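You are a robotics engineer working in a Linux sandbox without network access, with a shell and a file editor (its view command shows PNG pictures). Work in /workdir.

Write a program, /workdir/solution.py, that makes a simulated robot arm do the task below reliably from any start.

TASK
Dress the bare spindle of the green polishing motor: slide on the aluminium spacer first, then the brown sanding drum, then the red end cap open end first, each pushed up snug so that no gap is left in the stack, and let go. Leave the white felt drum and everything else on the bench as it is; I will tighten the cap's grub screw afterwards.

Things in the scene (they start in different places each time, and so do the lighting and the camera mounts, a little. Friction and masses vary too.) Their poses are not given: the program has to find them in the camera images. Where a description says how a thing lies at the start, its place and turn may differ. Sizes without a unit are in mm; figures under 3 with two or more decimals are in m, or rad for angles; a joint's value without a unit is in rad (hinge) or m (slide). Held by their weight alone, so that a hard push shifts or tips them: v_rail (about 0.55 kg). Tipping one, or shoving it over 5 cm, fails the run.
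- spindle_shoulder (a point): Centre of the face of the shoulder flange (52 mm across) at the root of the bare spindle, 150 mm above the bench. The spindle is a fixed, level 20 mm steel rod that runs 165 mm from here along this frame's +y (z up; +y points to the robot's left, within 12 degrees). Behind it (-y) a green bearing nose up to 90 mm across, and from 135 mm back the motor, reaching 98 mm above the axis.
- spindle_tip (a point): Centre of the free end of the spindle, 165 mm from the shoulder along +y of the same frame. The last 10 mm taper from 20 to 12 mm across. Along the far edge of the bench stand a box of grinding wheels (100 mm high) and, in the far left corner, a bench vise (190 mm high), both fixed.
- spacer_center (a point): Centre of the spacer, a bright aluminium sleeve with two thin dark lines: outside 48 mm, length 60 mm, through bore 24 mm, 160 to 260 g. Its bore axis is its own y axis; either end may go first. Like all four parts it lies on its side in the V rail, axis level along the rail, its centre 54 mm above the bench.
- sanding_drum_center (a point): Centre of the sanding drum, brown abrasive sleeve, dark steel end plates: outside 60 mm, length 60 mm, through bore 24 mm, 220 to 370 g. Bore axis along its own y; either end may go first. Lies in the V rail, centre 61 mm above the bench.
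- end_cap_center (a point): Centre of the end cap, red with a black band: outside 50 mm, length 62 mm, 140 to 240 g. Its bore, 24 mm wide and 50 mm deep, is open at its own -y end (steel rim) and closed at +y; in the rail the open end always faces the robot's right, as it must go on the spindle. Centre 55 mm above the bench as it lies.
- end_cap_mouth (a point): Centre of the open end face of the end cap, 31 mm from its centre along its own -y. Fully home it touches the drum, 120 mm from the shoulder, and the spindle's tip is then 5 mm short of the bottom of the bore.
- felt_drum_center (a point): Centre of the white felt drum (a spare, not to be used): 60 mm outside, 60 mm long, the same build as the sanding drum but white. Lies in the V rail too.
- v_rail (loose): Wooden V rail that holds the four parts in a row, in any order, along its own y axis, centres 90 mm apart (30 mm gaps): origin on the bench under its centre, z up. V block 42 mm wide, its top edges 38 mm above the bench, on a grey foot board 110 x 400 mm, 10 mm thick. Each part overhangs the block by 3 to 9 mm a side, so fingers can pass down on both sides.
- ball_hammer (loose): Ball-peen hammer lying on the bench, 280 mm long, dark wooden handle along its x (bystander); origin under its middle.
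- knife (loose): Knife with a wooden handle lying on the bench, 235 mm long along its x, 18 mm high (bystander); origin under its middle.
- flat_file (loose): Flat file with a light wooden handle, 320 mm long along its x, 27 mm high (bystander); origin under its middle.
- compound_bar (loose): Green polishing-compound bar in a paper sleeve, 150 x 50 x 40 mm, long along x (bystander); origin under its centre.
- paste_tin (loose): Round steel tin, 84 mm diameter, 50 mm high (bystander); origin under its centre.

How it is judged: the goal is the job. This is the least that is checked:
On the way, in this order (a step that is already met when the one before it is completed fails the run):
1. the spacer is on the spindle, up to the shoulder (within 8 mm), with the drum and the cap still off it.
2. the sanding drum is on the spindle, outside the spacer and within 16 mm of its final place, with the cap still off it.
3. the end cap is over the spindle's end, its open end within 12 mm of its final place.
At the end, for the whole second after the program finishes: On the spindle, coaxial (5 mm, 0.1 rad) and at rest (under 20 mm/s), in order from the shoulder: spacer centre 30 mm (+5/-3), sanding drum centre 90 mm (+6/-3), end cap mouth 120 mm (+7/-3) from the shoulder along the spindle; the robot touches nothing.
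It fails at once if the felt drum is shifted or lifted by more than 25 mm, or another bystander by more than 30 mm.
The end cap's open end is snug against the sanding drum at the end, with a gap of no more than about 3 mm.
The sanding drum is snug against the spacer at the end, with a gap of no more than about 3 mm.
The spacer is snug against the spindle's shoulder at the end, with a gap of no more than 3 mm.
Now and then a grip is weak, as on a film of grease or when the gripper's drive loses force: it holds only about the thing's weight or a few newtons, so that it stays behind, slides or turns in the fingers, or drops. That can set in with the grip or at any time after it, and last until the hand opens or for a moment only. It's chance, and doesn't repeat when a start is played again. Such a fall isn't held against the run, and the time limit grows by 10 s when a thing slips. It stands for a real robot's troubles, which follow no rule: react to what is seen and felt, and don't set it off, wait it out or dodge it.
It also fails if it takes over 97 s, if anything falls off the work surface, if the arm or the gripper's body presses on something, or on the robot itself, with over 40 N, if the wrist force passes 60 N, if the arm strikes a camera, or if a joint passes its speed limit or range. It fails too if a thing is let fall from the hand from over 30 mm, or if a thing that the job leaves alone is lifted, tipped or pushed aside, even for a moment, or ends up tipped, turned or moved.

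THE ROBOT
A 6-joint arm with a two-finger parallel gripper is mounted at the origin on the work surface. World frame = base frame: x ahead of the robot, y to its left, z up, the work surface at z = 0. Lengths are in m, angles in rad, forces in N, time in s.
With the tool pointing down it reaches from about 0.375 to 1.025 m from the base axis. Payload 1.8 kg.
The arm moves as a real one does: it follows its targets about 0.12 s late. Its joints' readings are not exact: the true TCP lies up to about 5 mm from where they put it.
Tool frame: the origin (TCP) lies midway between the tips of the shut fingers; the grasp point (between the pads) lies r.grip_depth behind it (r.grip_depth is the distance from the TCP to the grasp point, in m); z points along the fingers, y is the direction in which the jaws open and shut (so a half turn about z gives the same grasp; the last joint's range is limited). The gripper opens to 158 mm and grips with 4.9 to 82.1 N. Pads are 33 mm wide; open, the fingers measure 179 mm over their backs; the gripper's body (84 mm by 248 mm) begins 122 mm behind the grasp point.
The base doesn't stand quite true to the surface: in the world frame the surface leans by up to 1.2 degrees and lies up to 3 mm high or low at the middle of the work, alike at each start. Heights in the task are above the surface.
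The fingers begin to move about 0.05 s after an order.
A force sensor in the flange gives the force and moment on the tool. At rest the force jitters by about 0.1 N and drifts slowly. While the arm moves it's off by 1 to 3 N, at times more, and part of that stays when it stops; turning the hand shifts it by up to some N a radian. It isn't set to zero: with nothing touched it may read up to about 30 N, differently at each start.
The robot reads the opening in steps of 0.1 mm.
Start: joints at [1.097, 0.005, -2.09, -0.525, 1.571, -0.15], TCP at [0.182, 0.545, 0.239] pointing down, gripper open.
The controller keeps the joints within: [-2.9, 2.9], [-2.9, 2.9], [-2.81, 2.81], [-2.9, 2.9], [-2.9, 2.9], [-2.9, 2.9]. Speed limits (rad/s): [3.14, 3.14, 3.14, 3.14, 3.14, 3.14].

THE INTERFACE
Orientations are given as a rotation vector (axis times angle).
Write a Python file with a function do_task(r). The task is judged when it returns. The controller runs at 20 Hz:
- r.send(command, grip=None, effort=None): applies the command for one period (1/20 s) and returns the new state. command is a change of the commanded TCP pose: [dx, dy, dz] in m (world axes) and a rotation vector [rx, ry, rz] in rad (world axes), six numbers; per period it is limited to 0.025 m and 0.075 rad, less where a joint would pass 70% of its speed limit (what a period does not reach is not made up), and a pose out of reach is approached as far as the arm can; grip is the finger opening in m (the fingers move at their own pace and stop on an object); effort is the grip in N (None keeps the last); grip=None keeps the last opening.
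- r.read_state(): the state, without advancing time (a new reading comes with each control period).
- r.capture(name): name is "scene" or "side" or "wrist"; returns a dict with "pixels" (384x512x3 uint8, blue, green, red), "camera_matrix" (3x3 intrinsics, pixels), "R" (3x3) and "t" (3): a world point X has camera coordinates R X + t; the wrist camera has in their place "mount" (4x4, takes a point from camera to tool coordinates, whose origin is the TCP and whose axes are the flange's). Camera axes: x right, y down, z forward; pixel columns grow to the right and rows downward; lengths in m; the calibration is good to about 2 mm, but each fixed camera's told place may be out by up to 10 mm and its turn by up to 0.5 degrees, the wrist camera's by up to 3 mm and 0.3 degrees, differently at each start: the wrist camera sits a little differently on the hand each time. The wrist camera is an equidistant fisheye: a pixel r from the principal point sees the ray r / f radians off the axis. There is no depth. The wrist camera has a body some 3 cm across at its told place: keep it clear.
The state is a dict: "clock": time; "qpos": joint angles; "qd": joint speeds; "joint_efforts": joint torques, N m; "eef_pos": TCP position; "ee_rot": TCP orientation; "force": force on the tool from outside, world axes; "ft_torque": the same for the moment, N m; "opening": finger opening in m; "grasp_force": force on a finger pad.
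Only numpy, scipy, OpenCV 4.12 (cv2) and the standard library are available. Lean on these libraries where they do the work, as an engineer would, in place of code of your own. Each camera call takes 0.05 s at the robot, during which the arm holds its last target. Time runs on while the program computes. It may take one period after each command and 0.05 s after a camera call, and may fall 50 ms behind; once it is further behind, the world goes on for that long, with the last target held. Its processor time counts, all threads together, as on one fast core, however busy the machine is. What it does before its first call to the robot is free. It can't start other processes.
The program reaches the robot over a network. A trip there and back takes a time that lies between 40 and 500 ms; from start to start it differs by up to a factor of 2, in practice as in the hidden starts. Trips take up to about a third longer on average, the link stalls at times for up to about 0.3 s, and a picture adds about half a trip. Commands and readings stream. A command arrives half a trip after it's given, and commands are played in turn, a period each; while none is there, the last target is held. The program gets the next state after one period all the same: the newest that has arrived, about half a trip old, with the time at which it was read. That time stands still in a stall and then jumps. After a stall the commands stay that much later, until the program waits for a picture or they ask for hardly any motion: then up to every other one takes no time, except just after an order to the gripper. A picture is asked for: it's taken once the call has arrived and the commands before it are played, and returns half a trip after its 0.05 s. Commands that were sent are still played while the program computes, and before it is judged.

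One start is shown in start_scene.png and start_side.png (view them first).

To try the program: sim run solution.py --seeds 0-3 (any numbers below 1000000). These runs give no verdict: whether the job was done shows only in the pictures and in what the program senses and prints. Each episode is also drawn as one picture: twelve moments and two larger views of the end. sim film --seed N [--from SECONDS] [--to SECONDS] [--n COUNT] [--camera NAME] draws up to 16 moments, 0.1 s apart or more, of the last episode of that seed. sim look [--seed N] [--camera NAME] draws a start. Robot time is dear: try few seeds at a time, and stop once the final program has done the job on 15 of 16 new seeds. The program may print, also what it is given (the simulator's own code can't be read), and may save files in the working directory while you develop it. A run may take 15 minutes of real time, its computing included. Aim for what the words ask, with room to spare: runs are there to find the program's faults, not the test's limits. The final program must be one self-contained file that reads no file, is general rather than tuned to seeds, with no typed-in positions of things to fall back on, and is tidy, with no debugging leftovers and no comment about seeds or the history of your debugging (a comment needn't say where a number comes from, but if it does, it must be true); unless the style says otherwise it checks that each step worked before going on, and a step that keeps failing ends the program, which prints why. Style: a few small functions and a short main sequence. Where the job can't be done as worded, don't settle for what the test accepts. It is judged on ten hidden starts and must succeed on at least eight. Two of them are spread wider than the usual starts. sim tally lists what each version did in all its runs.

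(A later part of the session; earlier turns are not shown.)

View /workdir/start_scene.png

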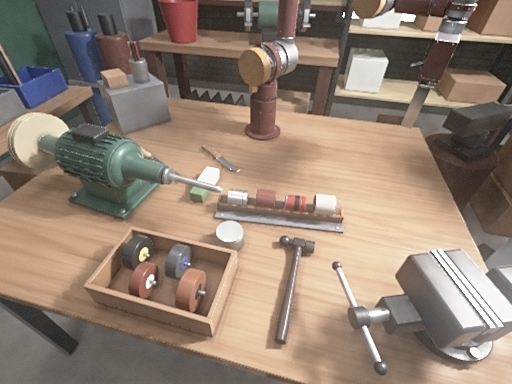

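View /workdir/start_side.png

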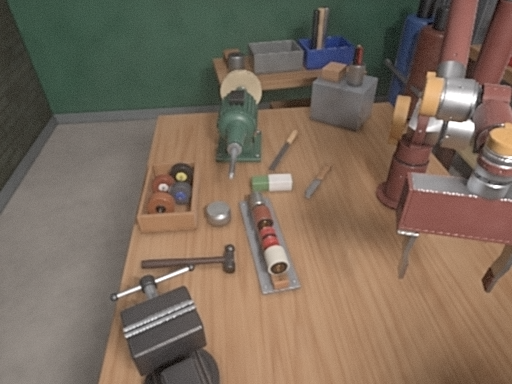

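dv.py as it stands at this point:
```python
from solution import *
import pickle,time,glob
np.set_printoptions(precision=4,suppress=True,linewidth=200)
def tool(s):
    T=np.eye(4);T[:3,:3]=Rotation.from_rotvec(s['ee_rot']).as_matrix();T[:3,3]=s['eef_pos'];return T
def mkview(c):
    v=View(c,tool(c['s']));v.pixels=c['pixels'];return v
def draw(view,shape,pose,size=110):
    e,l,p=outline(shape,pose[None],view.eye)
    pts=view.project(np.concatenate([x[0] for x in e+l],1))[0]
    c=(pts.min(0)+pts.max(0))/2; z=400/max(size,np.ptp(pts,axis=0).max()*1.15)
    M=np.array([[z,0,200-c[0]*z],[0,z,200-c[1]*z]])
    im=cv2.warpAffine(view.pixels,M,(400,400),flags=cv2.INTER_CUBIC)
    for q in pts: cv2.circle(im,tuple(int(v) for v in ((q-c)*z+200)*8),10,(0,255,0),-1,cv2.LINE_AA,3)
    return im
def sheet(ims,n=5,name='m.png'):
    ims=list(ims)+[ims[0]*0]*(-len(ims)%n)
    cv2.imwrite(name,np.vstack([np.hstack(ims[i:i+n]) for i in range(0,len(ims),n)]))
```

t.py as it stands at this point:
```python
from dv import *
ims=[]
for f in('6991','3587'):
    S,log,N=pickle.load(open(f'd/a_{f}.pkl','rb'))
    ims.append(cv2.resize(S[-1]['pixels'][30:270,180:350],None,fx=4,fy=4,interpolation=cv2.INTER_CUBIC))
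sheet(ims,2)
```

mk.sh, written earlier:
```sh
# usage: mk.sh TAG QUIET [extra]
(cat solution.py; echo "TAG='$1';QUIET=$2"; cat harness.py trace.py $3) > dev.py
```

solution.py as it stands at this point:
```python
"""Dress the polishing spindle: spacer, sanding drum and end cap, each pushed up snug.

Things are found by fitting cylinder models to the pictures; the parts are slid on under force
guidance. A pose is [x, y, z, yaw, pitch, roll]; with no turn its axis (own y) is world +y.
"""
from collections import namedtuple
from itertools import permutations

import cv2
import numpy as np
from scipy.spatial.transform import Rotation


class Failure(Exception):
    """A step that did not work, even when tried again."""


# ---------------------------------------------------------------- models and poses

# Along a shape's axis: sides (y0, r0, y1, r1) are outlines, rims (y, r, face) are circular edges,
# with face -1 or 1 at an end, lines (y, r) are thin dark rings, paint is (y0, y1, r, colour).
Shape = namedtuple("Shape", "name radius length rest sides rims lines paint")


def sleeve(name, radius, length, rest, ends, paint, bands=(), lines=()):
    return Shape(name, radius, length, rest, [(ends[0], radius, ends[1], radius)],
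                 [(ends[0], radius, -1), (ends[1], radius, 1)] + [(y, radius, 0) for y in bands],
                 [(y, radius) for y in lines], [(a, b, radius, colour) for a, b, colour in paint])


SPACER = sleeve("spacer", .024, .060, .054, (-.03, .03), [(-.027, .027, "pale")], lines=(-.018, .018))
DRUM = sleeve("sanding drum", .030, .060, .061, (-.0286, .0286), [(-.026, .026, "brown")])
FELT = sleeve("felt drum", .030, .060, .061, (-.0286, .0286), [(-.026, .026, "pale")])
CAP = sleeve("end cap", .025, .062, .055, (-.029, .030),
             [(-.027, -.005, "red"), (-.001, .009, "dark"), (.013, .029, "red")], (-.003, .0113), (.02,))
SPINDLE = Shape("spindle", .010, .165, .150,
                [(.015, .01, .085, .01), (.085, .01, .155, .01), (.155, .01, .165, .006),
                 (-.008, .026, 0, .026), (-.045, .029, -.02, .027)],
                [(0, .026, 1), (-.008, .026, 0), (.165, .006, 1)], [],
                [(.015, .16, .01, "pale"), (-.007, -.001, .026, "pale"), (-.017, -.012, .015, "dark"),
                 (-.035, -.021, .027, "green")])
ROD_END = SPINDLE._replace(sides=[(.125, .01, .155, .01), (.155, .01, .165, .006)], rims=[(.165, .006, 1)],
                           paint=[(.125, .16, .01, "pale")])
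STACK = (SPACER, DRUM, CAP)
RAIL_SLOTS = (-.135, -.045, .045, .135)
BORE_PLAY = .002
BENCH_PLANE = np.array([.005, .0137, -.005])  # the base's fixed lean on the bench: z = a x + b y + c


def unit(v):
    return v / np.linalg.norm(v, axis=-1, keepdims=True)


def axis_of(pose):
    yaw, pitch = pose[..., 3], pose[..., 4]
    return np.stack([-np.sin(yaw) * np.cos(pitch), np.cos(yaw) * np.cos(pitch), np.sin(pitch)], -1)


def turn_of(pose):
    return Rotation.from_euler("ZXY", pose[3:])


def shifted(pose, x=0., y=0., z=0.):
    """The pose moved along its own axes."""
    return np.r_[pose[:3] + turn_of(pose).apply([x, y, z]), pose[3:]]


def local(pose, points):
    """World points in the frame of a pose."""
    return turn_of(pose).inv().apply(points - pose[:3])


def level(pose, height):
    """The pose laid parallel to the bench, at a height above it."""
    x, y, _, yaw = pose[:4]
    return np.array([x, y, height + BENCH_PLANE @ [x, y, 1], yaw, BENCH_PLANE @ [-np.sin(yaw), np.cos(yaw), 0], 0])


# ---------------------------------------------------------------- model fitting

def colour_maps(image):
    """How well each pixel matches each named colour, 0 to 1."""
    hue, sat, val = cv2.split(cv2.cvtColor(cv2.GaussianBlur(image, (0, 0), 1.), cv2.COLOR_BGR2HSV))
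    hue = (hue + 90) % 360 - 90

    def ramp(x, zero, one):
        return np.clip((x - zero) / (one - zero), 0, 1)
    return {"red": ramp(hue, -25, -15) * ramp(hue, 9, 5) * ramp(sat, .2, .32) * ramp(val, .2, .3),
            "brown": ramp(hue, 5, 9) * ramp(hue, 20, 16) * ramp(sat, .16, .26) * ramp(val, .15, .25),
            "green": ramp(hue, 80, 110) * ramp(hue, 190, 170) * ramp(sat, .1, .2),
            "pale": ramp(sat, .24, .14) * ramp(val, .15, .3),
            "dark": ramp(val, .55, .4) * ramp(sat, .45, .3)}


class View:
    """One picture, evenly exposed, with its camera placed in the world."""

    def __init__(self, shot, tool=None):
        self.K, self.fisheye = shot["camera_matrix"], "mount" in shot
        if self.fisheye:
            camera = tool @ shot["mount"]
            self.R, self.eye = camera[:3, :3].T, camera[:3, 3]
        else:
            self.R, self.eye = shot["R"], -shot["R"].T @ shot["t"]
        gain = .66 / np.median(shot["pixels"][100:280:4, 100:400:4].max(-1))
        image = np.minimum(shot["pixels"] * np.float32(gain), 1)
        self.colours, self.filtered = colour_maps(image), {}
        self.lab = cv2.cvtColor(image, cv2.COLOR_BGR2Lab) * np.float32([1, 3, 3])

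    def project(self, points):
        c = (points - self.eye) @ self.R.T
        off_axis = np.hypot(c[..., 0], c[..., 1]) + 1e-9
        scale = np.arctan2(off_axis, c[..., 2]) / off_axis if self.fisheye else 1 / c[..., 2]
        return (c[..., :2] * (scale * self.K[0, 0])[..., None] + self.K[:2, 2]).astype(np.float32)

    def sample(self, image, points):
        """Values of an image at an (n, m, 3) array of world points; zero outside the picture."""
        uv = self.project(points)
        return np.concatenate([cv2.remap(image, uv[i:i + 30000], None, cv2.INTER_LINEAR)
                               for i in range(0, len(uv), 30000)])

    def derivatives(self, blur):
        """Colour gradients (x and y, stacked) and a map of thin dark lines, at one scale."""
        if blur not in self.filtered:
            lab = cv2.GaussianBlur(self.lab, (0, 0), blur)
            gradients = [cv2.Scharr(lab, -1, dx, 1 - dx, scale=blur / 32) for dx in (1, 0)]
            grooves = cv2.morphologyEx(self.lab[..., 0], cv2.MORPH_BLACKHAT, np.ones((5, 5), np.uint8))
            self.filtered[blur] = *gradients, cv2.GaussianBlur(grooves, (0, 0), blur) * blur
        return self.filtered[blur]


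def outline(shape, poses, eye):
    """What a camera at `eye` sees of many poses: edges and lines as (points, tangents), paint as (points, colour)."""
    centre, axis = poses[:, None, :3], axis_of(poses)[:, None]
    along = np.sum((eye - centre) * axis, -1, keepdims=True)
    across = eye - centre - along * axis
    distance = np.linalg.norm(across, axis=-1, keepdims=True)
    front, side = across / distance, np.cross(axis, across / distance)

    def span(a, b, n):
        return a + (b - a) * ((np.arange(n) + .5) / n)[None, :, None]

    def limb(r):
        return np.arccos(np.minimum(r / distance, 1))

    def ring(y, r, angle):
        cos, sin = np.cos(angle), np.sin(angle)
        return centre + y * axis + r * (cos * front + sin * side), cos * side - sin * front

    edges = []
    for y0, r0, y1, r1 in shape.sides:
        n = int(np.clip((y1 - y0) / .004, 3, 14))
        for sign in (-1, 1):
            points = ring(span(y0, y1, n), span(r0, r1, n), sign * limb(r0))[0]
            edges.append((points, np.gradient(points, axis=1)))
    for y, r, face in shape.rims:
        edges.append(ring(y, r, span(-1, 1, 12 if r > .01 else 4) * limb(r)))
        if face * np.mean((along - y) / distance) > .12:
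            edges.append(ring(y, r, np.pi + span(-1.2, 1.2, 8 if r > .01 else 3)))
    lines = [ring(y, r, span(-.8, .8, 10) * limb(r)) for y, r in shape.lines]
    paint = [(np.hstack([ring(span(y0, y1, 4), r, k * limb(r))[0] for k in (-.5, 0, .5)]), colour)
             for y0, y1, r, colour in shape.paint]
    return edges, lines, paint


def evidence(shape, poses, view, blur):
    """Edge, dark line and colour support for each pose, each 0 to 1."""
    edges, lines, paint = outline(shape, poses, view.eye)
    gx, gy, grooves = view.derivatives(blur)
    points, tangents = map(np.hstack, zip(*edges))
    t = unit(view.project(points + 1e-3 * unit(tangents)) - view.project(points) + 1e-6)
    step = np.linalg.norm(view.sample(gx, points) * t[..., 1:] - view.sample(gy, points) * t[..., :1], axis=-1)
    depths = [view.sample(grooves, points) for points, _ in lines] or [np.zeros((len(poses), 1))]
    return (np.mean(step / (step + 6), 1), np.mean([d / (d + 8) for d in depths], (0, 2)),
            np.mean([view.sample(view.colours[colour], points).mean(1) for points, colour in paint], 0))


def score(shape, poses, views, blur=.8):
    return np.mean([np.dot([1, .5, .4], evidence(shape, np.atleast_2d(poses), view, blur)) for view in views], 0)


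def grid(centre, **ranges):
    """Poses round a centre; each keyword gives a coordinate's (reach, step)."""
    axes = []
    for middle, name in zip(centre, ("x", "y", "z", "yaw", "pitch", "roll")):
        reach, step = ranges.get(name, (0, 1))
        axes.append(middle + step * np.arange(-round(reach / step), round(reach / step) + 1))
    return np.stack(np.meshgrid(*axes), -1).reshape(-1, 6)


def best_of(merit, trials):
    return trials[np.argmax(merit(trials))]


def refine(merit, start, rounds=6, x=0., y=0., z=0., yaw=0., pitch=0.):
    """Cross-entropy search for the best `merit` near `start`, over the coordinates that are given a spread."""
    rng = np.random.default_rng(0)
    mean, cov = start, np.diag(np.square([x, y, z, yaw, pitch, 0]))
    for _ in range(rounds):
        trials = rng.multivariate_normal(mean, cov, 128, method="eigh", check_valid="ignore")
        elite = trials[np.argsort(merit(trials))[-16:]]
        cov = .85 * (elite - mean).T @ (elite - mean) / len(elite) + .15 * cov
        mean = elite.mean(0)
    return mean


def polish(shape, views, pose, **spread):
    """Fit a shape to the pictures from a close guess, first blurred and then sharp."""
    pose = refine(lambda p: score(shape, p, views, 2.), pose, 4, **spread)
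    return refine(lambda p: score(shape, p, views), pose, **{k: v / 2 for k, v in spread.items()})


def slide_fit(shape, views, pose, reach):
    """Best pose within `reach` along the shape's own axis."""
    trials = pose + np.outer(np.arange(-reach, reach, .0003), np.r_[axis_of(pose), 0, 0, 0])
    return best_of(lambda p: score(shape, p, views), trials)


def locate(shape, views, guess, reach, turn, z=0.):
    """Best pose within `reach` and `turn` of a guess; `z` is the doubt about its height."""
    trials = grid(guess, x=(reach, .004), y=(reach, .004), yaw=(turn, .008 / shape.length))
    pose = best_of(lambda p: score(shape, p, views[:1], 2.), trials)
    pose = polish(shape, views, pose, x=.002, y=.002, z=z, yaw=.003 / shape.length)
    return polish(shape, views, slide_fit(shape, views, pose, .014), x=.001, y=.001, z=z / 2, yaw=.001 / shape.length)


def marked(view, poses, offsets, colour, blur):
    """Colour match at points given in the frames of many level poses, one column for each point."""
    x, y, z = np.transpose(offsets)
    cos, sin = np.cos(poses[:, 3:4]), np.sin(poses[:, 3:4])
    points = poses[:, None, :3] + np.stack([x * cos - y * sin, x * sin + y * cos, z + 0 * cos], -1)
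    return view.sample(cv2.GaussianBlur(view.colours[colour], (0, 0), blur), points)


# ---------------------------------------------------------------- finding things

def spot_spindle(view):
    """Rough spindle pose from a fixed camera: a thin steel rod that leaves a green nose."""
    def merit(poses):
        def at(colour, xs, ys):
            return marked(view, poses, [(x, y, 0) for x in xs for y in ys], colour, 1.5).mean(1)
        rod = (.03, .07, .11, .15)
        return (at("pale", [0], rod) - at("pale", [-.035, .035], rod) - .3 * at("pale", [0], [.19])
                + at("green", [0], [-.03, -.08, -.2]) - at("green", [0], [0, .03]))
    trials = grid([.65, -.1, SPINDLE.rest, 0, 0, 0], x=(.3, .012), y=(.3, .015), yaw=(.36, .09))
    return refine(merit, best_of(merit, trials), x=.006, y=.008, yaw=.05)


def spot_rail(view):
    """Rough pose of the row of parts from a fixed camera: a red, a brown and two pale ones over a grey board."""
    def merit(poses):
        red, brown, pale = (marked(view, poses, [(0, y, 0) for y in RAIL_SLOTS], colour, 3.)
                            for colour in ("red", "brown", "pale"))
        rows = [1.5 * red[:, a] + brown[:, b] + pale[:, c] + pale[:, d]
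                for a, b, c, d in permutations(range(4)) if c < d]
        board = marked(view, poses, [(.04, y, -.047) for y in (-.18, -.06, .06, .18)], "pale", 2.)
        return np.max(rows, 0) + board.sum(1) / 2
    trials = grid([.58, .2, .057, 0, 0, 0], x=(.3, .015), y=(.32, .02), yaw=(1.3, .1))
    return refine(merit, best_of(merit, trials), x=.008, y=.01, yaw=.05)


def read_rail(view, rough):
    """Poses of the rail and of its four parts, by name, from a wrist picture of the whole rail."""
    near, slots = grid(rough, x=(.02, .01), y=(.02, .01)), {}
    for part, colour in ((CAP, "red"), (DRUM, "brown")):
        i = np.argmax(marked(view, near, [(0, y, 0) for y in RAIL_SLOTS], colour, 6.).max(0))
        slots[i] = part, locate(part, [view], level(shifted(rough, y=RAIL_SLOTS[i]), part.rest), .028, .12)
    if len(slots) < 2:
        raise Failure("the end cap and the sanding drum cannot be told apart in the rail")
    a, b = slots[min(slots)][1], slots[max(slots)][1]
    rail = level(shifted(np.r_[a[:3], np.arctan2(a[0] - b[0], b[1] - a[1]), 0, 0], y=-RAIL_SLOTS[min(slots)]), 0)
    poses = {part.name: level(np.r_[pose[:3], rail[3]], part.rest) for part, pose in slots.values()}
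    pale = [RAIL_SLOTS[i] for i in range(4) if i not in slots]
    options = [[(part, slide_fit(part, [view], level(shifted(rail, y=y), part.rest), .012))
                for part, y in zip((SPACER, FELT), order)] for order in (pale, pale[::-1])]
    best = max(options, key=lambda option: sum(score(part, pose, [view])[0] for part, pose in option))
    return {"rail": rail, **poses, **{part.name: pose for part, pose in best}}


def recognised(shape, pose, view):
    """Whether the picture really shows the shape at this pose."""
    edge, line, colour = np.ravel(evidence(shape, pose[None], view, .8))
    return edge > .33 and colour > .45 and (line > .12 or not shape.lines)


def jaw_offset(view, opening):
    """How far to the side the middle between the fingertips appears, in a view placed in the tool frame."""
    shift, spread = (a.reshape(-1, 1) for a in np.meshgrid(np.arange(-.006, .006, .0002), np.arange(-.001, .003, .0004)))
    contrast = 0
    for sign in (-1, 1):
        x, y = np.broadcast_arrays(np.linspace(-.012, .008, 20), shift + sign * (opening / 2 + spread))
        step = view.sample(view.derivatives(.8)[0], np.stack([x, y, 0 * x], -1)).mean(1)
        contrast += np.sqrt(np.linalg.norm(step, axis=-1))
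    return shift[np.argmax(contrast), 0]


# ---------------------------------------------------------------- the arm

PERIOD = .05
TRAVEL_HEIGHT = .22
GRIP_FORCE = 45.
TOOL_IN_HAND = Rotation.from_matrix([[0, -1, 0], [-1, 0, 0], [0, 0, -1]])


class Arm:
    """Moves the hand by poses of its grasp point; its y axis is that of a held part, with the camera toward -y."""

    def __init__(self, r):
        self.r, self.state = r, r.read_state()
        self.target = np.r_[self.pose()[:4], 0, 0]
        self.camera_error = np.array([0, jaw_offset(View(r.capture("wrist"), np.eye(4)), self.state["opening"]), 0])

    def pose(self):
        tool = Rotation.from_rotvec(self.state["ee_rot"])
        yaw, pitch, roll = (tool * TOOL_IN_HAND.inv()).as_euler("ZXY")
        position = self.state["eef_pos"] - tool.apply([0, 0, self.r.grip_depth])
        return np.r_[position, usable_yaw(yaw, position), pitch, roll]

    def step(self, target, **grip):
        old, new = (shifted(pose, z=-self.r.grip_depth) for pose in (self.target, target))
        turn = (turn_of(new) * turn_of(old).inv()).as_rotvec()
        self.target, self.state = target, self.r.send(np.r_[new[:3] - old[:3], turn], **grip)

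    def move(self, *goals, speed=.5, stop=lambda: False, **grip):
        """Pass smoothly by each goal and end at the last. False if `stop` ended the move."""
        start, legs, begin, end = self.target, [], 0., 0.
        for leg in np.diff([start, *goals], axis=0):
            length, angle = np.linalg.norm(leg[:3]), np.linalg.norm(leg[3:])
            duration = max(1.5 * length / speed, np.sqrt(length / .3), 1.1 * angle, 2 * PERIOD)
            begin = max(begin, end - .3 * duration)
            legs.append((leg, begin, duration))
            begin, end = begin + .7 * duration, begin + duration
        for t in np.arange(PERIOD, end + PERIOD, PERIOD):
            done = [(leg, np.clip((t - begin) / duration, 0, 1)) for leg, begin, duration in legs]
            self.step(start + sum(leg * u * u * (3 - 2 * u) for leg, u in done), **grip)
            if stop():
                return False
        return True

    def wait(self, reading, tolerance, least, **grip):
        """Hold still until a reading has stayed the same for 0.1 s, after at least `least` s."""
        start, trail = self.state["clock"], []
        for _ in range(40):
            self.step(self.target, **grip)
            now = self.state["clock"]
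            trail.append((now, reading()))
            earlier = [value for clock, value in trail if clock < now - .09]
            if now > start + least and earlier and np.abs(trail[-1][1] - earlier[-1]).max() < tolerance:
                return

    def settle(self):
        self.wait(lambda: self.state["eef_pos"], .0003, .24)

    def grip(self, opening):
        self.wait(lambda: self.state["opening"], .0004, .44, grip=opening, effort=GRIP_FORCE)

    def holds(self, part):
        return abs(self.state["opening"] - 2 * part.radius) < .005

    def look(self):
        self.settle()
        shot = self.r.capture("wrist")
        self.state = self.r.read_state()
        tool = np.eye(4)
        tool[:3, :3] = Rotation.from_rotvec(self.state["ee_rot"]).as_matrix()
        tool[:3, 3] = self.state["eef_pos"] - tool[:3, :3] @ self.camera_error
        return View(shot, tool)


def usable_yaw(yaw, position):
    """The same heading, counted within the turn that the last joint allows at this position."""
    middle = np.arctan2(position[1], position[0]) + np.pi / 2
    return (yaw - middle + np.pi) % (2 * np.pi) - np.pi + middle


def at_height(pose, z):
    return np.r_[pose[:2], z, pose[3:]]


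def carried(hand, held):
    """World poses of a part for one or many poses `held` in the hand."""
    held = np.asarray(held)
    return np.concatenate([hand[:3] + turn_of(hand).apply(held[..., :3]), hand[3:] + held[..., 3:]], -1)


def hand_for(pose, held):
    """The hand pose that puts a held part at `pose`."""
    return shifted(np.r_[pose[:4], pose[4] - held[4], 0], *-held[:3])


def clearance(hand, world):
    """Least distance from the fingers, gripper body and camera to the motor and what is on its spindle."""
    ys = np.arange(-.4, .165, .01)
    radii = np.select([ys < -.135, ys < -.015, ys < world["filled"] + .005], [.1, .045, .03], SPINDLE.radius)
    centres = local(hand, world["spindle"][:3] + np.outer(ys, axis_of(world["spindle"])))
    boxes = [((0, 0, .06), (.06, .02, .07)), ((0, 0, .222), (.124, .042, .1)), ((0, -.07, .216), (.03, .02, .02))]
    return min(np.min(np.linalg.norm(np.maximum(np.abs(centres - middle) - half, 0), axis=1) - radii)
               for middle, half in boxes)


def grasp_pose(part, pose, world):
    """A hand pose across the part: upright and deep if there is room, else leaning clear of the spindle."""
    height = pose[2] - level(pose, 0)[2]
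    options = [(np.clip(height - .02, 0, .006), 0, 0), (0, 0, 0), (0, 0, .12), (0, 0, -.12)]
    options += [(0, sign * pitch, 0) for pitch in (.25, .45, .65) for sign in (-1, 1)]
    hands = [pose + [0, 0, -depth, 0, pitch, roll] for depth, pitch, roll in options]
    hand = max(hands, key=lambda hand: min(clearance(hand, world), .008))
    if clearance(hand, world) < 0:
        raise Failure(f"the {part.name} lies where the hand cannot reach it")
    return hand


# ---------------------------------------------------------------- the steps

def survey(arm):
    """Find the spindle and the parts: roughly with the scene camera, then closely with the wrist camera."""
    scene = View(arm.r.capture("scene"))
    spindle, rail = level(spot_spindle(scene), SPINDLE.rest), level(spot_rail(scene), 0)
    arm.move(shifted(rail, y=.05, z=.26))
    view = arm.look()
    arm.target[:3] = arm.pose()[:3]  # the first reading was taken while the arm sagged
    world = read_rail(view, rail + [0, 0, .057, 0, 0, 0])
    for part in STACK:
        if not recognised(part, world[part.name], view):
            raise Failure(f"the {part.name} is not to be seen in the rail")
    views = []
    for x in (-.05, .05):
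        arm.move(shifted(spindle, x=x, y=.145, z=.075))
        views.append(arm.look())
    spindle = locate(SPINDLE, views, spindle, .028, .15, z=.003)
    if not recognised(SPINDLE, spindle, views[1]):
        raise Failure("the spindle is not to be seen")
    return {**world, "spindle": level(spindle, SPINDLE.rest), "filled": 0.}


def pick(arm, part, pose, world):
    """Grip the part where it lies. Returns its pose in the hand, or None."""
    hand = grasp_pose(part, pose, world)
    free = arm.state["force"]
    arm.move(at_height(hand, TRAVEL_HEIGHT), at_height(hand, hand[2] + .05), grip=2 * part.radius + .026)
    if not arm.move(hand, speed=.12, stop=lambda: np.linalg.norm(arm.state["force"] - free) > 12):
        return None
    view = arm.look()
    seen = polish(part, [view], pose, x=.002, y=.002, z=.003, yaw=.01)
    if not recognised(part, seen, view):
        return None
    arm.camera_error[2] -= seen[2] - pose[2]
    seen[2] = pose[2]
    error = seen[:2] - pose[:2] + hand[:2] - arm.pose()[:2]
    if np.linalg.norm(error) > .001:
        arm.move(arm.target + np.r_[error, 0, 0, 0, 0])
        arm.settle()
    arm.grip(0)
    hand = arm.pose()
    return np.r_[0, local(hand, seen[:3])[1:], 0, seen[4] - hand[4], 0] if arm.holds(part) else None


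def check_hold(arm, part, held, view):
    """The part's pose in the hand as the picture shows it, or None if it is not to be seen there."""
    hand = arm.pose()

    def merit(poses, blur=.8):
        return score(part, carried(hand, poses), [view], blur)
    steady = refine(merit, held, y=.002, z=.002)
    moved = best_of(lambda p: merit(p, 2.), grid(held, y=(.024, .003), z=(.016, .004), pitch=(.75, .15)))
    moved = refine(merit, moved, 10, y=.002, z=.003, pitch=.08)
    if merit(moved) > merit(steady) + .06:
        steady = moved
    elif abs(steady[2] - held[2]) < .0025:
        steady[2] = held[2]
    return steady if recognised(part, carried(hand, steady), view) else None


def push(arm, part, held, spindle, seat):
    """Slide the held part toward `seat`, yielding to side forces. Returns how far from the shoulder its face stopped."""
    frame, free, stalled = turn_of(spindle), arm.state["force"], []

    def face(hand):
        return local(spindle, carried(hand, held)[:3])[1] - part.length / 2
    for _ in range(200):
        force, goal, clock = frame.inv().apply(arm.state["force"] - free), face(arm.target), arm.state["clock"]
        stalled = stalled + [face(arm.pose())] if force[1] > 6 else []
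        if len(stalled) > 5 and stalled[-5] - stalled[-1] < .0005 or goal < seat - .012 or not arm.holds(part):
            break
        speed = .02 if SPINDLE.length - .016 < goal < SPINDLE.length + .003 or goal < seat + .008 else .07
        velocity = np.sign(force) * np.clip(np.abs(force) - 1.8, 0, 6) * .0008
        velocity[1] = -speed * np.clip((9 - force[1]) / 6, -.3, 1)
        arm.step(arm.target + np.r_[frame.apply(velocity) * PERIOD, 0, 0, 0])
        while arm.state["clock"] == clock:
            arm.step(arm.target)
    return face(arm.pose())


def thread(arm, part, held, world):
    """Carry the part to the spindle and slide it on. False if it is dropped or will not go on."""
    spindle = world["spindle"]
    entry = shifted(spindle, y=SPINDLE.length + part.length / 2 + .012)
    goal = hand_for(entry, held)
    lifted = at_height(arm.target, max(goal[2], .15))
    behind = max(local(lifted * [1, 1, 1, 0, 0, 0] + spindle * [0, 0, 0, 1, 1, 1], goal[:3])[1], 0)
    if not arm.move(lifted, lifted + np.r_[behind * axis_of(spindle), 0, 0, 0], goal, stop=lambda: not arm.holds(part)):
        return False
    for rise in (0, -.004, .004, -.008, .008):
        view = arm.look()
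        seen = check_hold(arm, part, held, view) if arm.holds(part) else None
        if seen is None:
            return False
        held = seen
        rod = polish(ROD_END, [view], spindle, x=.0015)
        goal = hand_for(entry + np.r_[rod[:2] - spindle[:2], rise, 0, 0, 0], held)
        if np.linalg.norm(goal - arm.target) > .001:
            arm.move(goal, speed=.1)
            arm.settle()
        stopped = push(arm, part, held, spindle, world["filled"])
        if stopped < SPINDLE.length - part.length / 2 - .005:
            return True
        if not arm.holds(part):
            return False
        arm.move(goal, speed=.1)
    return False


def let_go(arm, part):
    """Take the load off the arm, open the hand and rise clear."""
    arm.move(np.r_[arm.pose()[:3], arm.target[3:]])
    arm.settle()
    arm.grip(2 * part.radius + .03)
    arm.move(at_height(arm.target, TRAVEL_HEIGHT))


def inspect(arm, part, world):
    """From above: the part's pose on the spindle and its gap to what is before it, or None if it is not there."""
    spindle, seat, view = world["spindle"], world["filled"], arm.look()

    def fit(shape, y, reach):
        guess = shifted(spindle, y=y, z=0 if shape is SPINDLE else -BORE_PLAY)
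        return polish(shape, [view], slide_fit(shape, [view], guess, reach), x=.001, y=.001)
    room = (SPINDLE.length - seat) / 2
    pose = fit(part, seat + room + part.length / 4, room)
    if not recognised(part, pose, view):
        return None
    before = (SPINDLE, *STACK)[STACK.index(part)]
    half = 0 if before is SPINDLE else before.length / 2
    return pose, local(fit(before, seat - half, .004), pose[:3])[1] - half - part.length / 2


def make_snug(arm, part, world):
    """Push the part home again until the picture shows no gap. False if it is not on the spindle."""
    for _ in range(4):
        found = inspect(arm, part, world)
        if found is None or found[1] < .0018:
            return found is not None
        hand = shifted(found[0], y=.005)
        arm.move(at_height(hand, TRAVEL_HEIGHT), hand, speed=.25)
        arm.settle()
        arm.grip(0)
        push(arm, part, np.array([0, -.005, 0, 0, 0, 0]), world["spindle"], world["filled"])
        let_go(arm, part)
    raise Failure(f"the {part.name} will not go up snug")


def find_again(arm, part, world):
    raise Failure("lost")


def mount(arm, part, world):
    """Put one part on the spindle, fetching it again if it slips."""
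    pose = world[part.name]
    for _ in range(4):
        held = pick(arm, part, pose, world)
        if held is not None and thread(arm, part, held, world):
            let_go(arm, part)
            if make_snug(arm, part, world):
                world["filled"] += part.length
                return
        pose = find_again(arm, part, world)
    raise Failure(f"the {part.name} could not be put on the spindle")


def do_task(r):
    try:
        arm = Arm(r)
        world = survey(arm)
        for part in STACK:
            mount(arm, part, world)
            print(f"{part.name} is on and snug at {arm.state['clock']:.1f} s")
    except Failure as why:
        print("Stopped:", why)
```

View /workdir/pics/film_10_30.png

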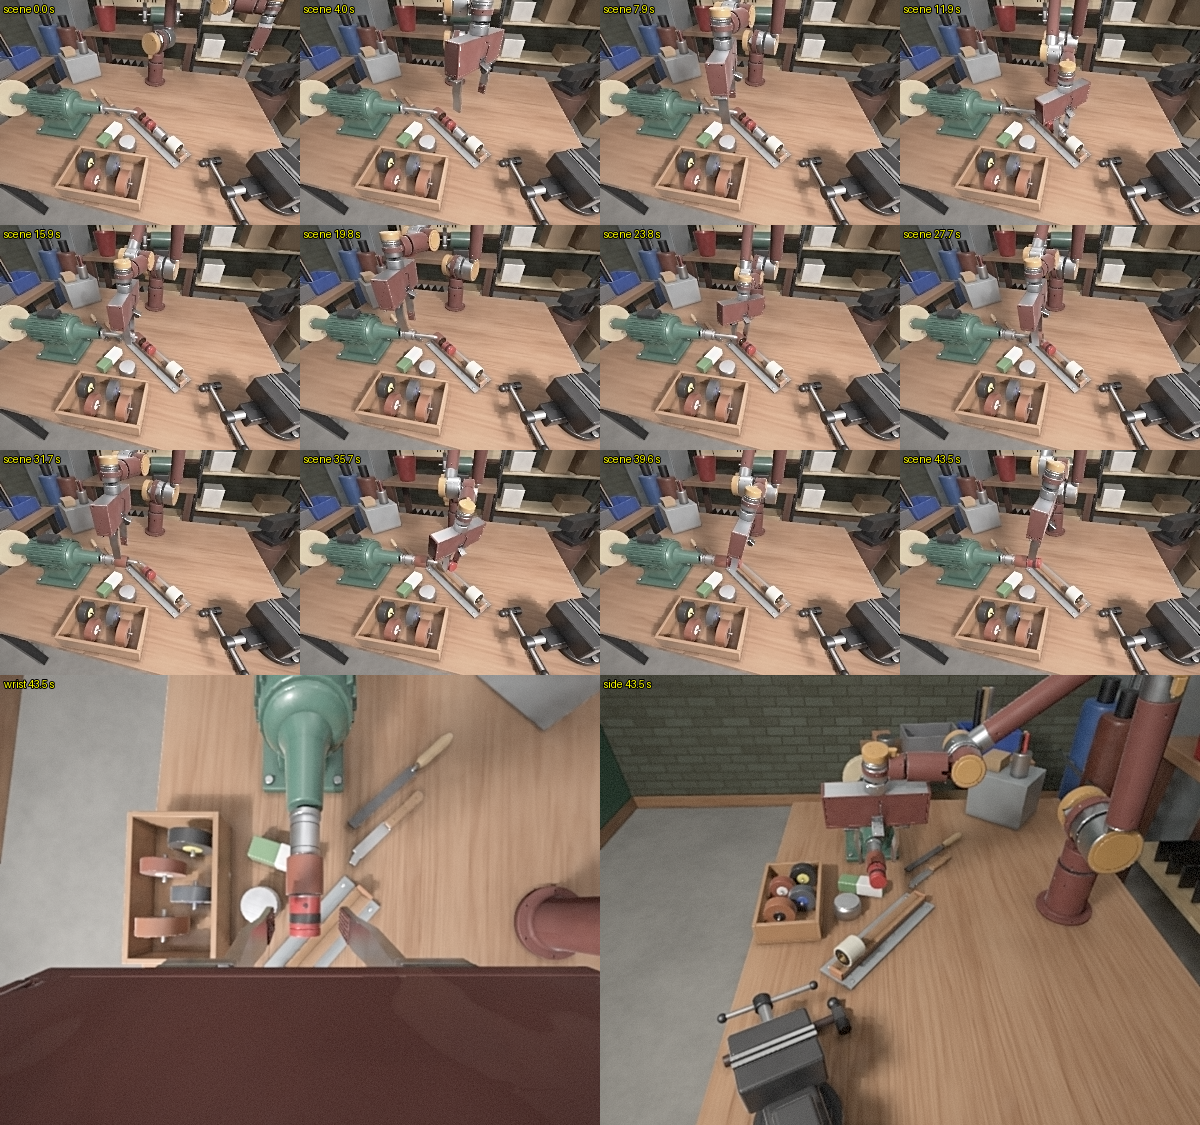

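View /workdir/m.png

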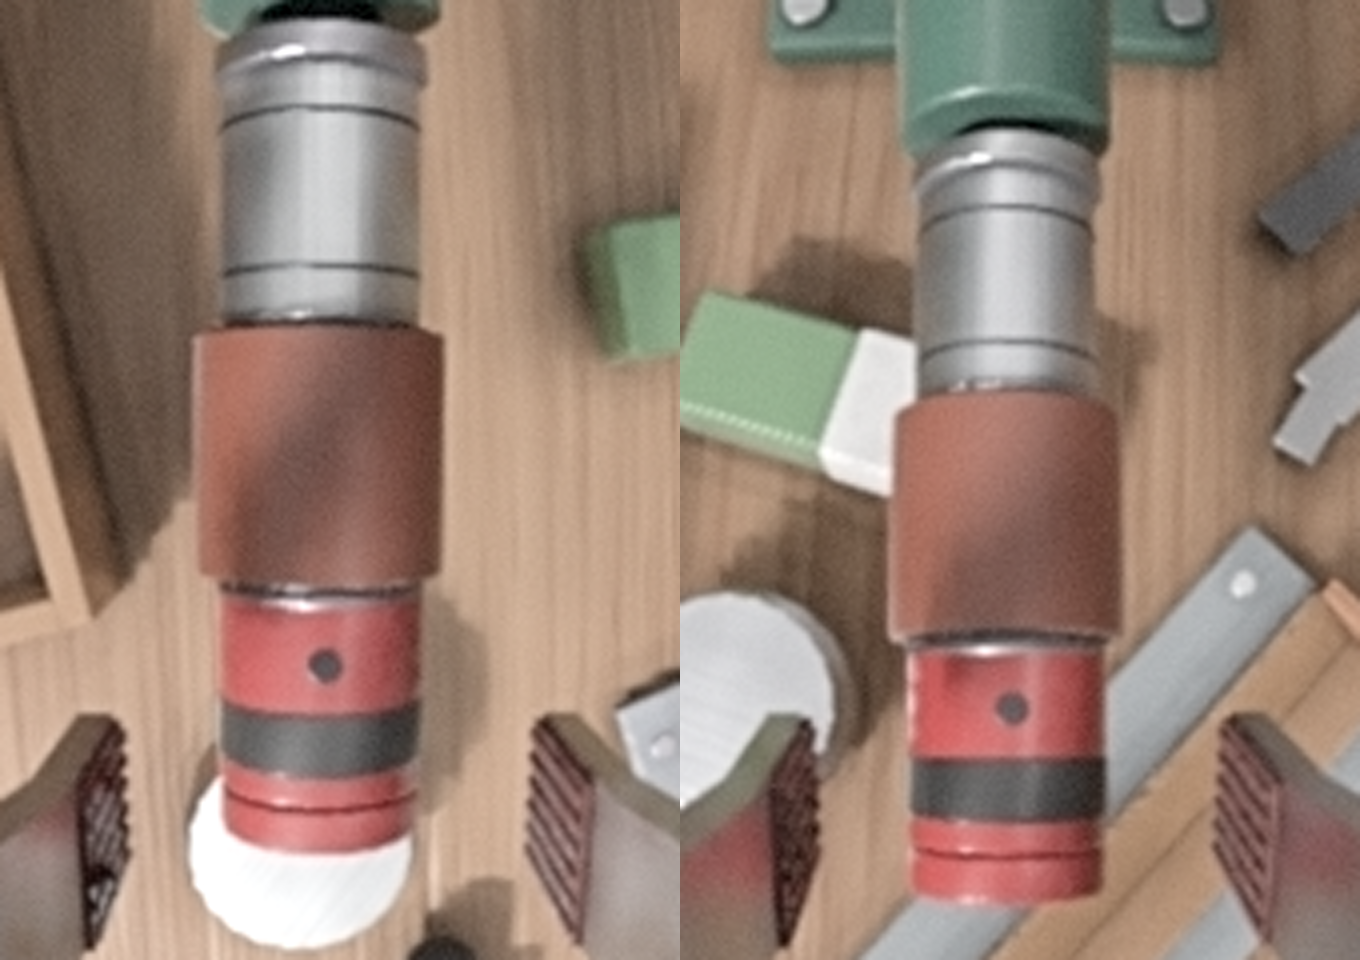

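```bash
cd /workdir; python3 - <<'E'
s=open('solution.py').read()
s=s.replace('''(-.029, .030),
             [(-.027, -.005, "red"), (-.001, .009, "dark"), (.013, .029, "red")], (-.003, .0113), (.02,))''','''(-.028, .031),
             [(-.026, -.004, "red"), (0, .01, "dark"), (.014, .03, "red")], (-.002, .0123), (.021,))''')
open('solution.py','w').write(s)
E
cat > drops.py <<'E'
def _inner(r):
    r.capture('side')
    arm=Arm(r); world=survey(arm); sp=world['spindle']; NOTES.append(('world',world))
    rng=np.random.default_rng(int(sp[0]*1e5))
    for part in STACK:
        held=pick(arm,part,world[part.name],world)
        if held is None: continue
        goal=hand_for(shifted(sp,y=.207),held); n=[int(rng.integers(8,44))]; print('drop at',n)
        def stop():
            n[0]-=1
            if n[0]==0: r.send(np.zeros(6),grip=2*part.radius+.006)
            return False
        arm.move(at_height(arm.target,goal[2]),goal,stop=stop)
        arm.grip(.1)
        arm.move(at_height(arm.target,.22))
    for y in (0.05,.33):
        arm.move(np.array([.55,y,.3,0,0,0]),grip=.158); arm.look()
    r.capture('scene'); r.capture('side')
E
sh mk.sh drop 1 drops.py; sim run dev.py --seeds 10-14 | grep -v -e grasp_pose -e survey; cat > t.py <<'E'
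from dv import *
ims=[]
for f in sorted(glob.glob('d/drop_*')):
    S,log,N=pickle.load(open(f,'rb'));print(f)
    ims+=[c['pixels'] for c in S[-4:]]
sheet(ims,4)
E
python3 t.py
```

View /workdir/m.png

```text
seed 10: ran (30.28 s, 0.67 s of it while the program computed)
  peaks (forces smoothed over 0.04 s; joint_speed as a share of its limit): {'wrist_N': 6.13, 'joint_speed': 0.37}
  printed:
    11.4 pick spacer [0.0015 0.0065 0.0007] 
    drop at [17]
    17.1 pick sanding drum [ 0.0008  0.006  -0.0001] 
    drop at [29]
    23.1 pick end cap [0.0008 0.0069 0.0014] 
    drop at [42]
    log 6721
seed 11: ran (29.2 s, 0.71 s of it while the program computed)
  peaks (forces smoothed over 0.04 s; joint_speed as a share of its limit): {'wrist_N': 5.83, 'joint_speed': 0.36}
  printed:
    10.5 pick spacer [-0.      0.0059  0.0006] 
    drop at [19]
    16.2 pick sanding drum [ 0.0004  0.0064 -0.0001] 
    drop at [43]
    21.9 pick end cap [-0.0003  0.0063  0.0002] 
    drop at [36]
    log 2342
seed 12: ran (32.0 s, 0.68 s of it while the program computed)
  peaks (forces smoothed over 0.04 s; joint_speed as a share of its limit): {'wrist_N': 6.4, 'joint_speed': 0.31}
  printed:
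    12.0 pick spacer [0.0014 0.0068 0.0004] 
    drop at [15]
    18.5 pick sanding drum [-0.001   0.0067  0.0002] 
    drop at [11]
    24.5 pick end cap [-0.     0.006 -0.   ] 
    drop at [17]
    log 2385
seed 13: ran (28.43 s, 0.75 s of it while the program computed)
  peaks (forces smoothed over 0.04 s; joint_speed as a share of its limit): {'wrist_N': 6.13, 'joint_speed': 0.35}
  printed:
    10.6 pick spacer [0.0007 0.007  0.0003] 
    drop at [38]
    16.1 pick sanding drum [-0.0001  0.0079 -0.0006] 
    drop at [30]
    21.2 pick end cap [ 0.0002  0.0072 -0.0002] 
    drop at [35]
    log 1513
seed 14: stopped at 11.88 s: the force at the wrist passed 60 N (11.88 s, 0.64 s of it while the program computed)
  peaks (forces smoothed over 0.04 s; joint_speed as a share of its limit): {'wrist_N': 67.72, 'joint_speed': 0.78}
  printed:
    10.8 pick spacer [ 0.0008  0.006  -0.0004] 
    drop at [43]
seed 10 drawn, picture: /workdir/pics/film_15_10.png
seed 11 drawn, picture: /workdir/pics/film_15_11.png
seed 12 drawn, picture: /workdir/pics/film_15_12.png
seed 13 drawn, picture: /workdir/pics/film_15_13.png
seed 14 drawn, picture: /workdir/pics/film_15_14.png
5 run
d/drop_1513.pkl
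d/drop_2342.pkl
d/drop_2385.pkl
d/drop_6721.pkl
```

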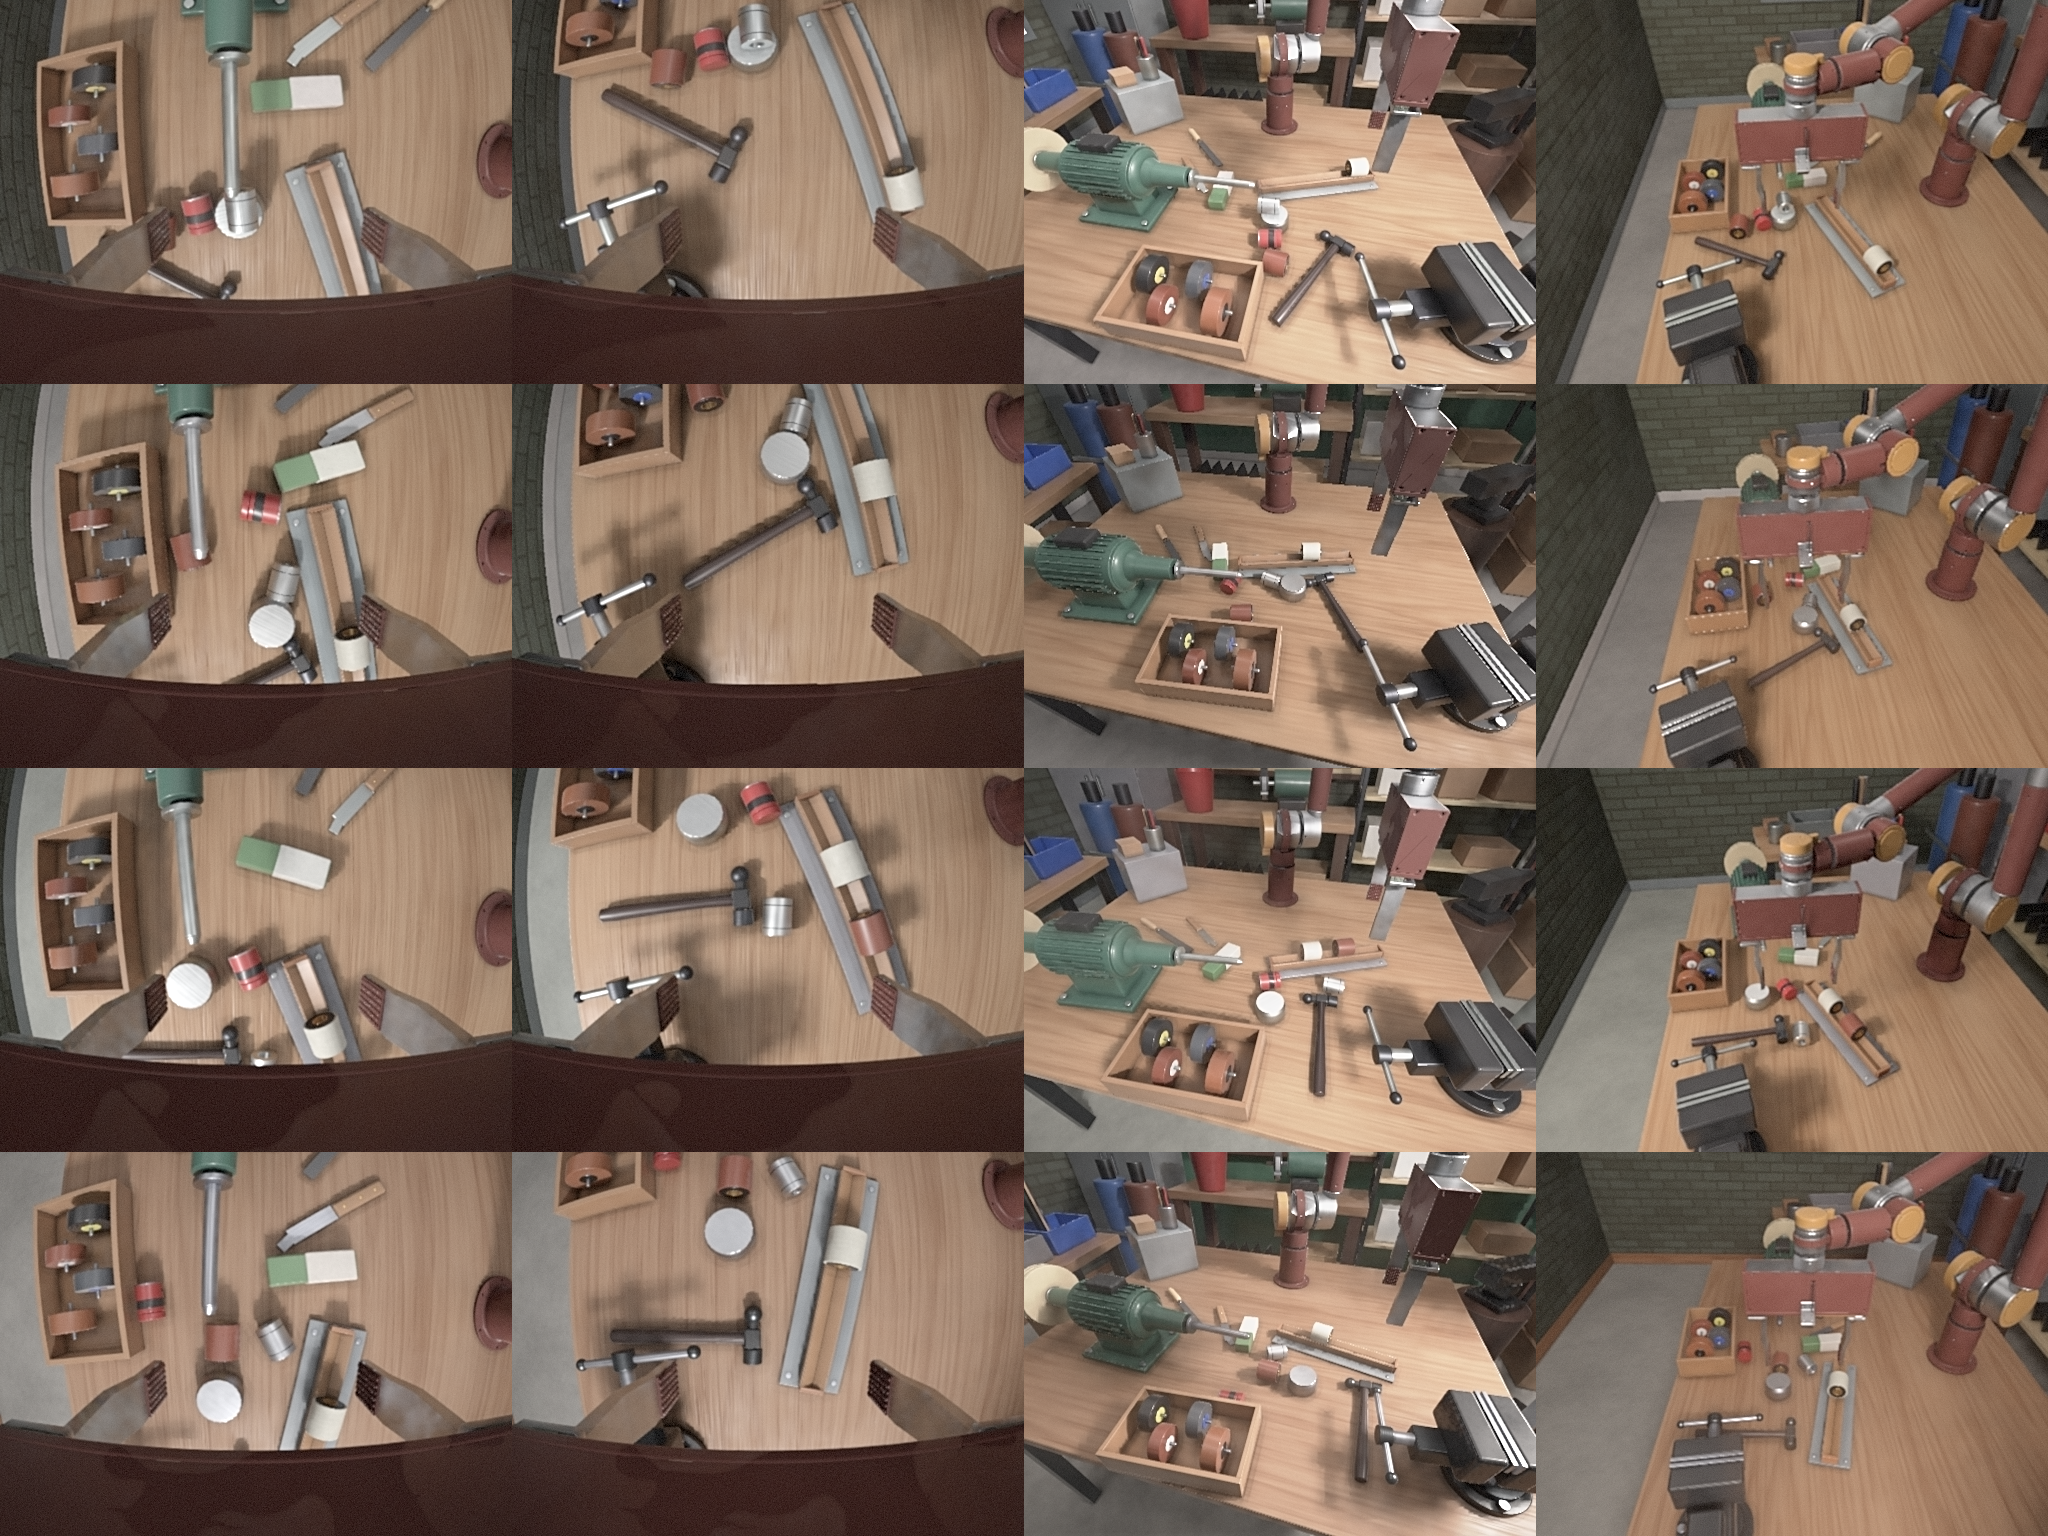

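```bash
cd /workdir; sim film --seed 14 --from 10.6 --to 11.9 --n 8 --camera side; sim film --seed 14 --from 10.6 --to 11.9 --n 8 --camera wrist; ls -t pics | head -3
```

```text
picture: /workdir/pics/part_0_14.png
picture: /workdir/pics/part_1_14.png
part_1_14.png
part_0_14.png
film_15_14.png
```

View /workdir/pics/part_0_14.png

View /workdir/pics/part_1_14.png

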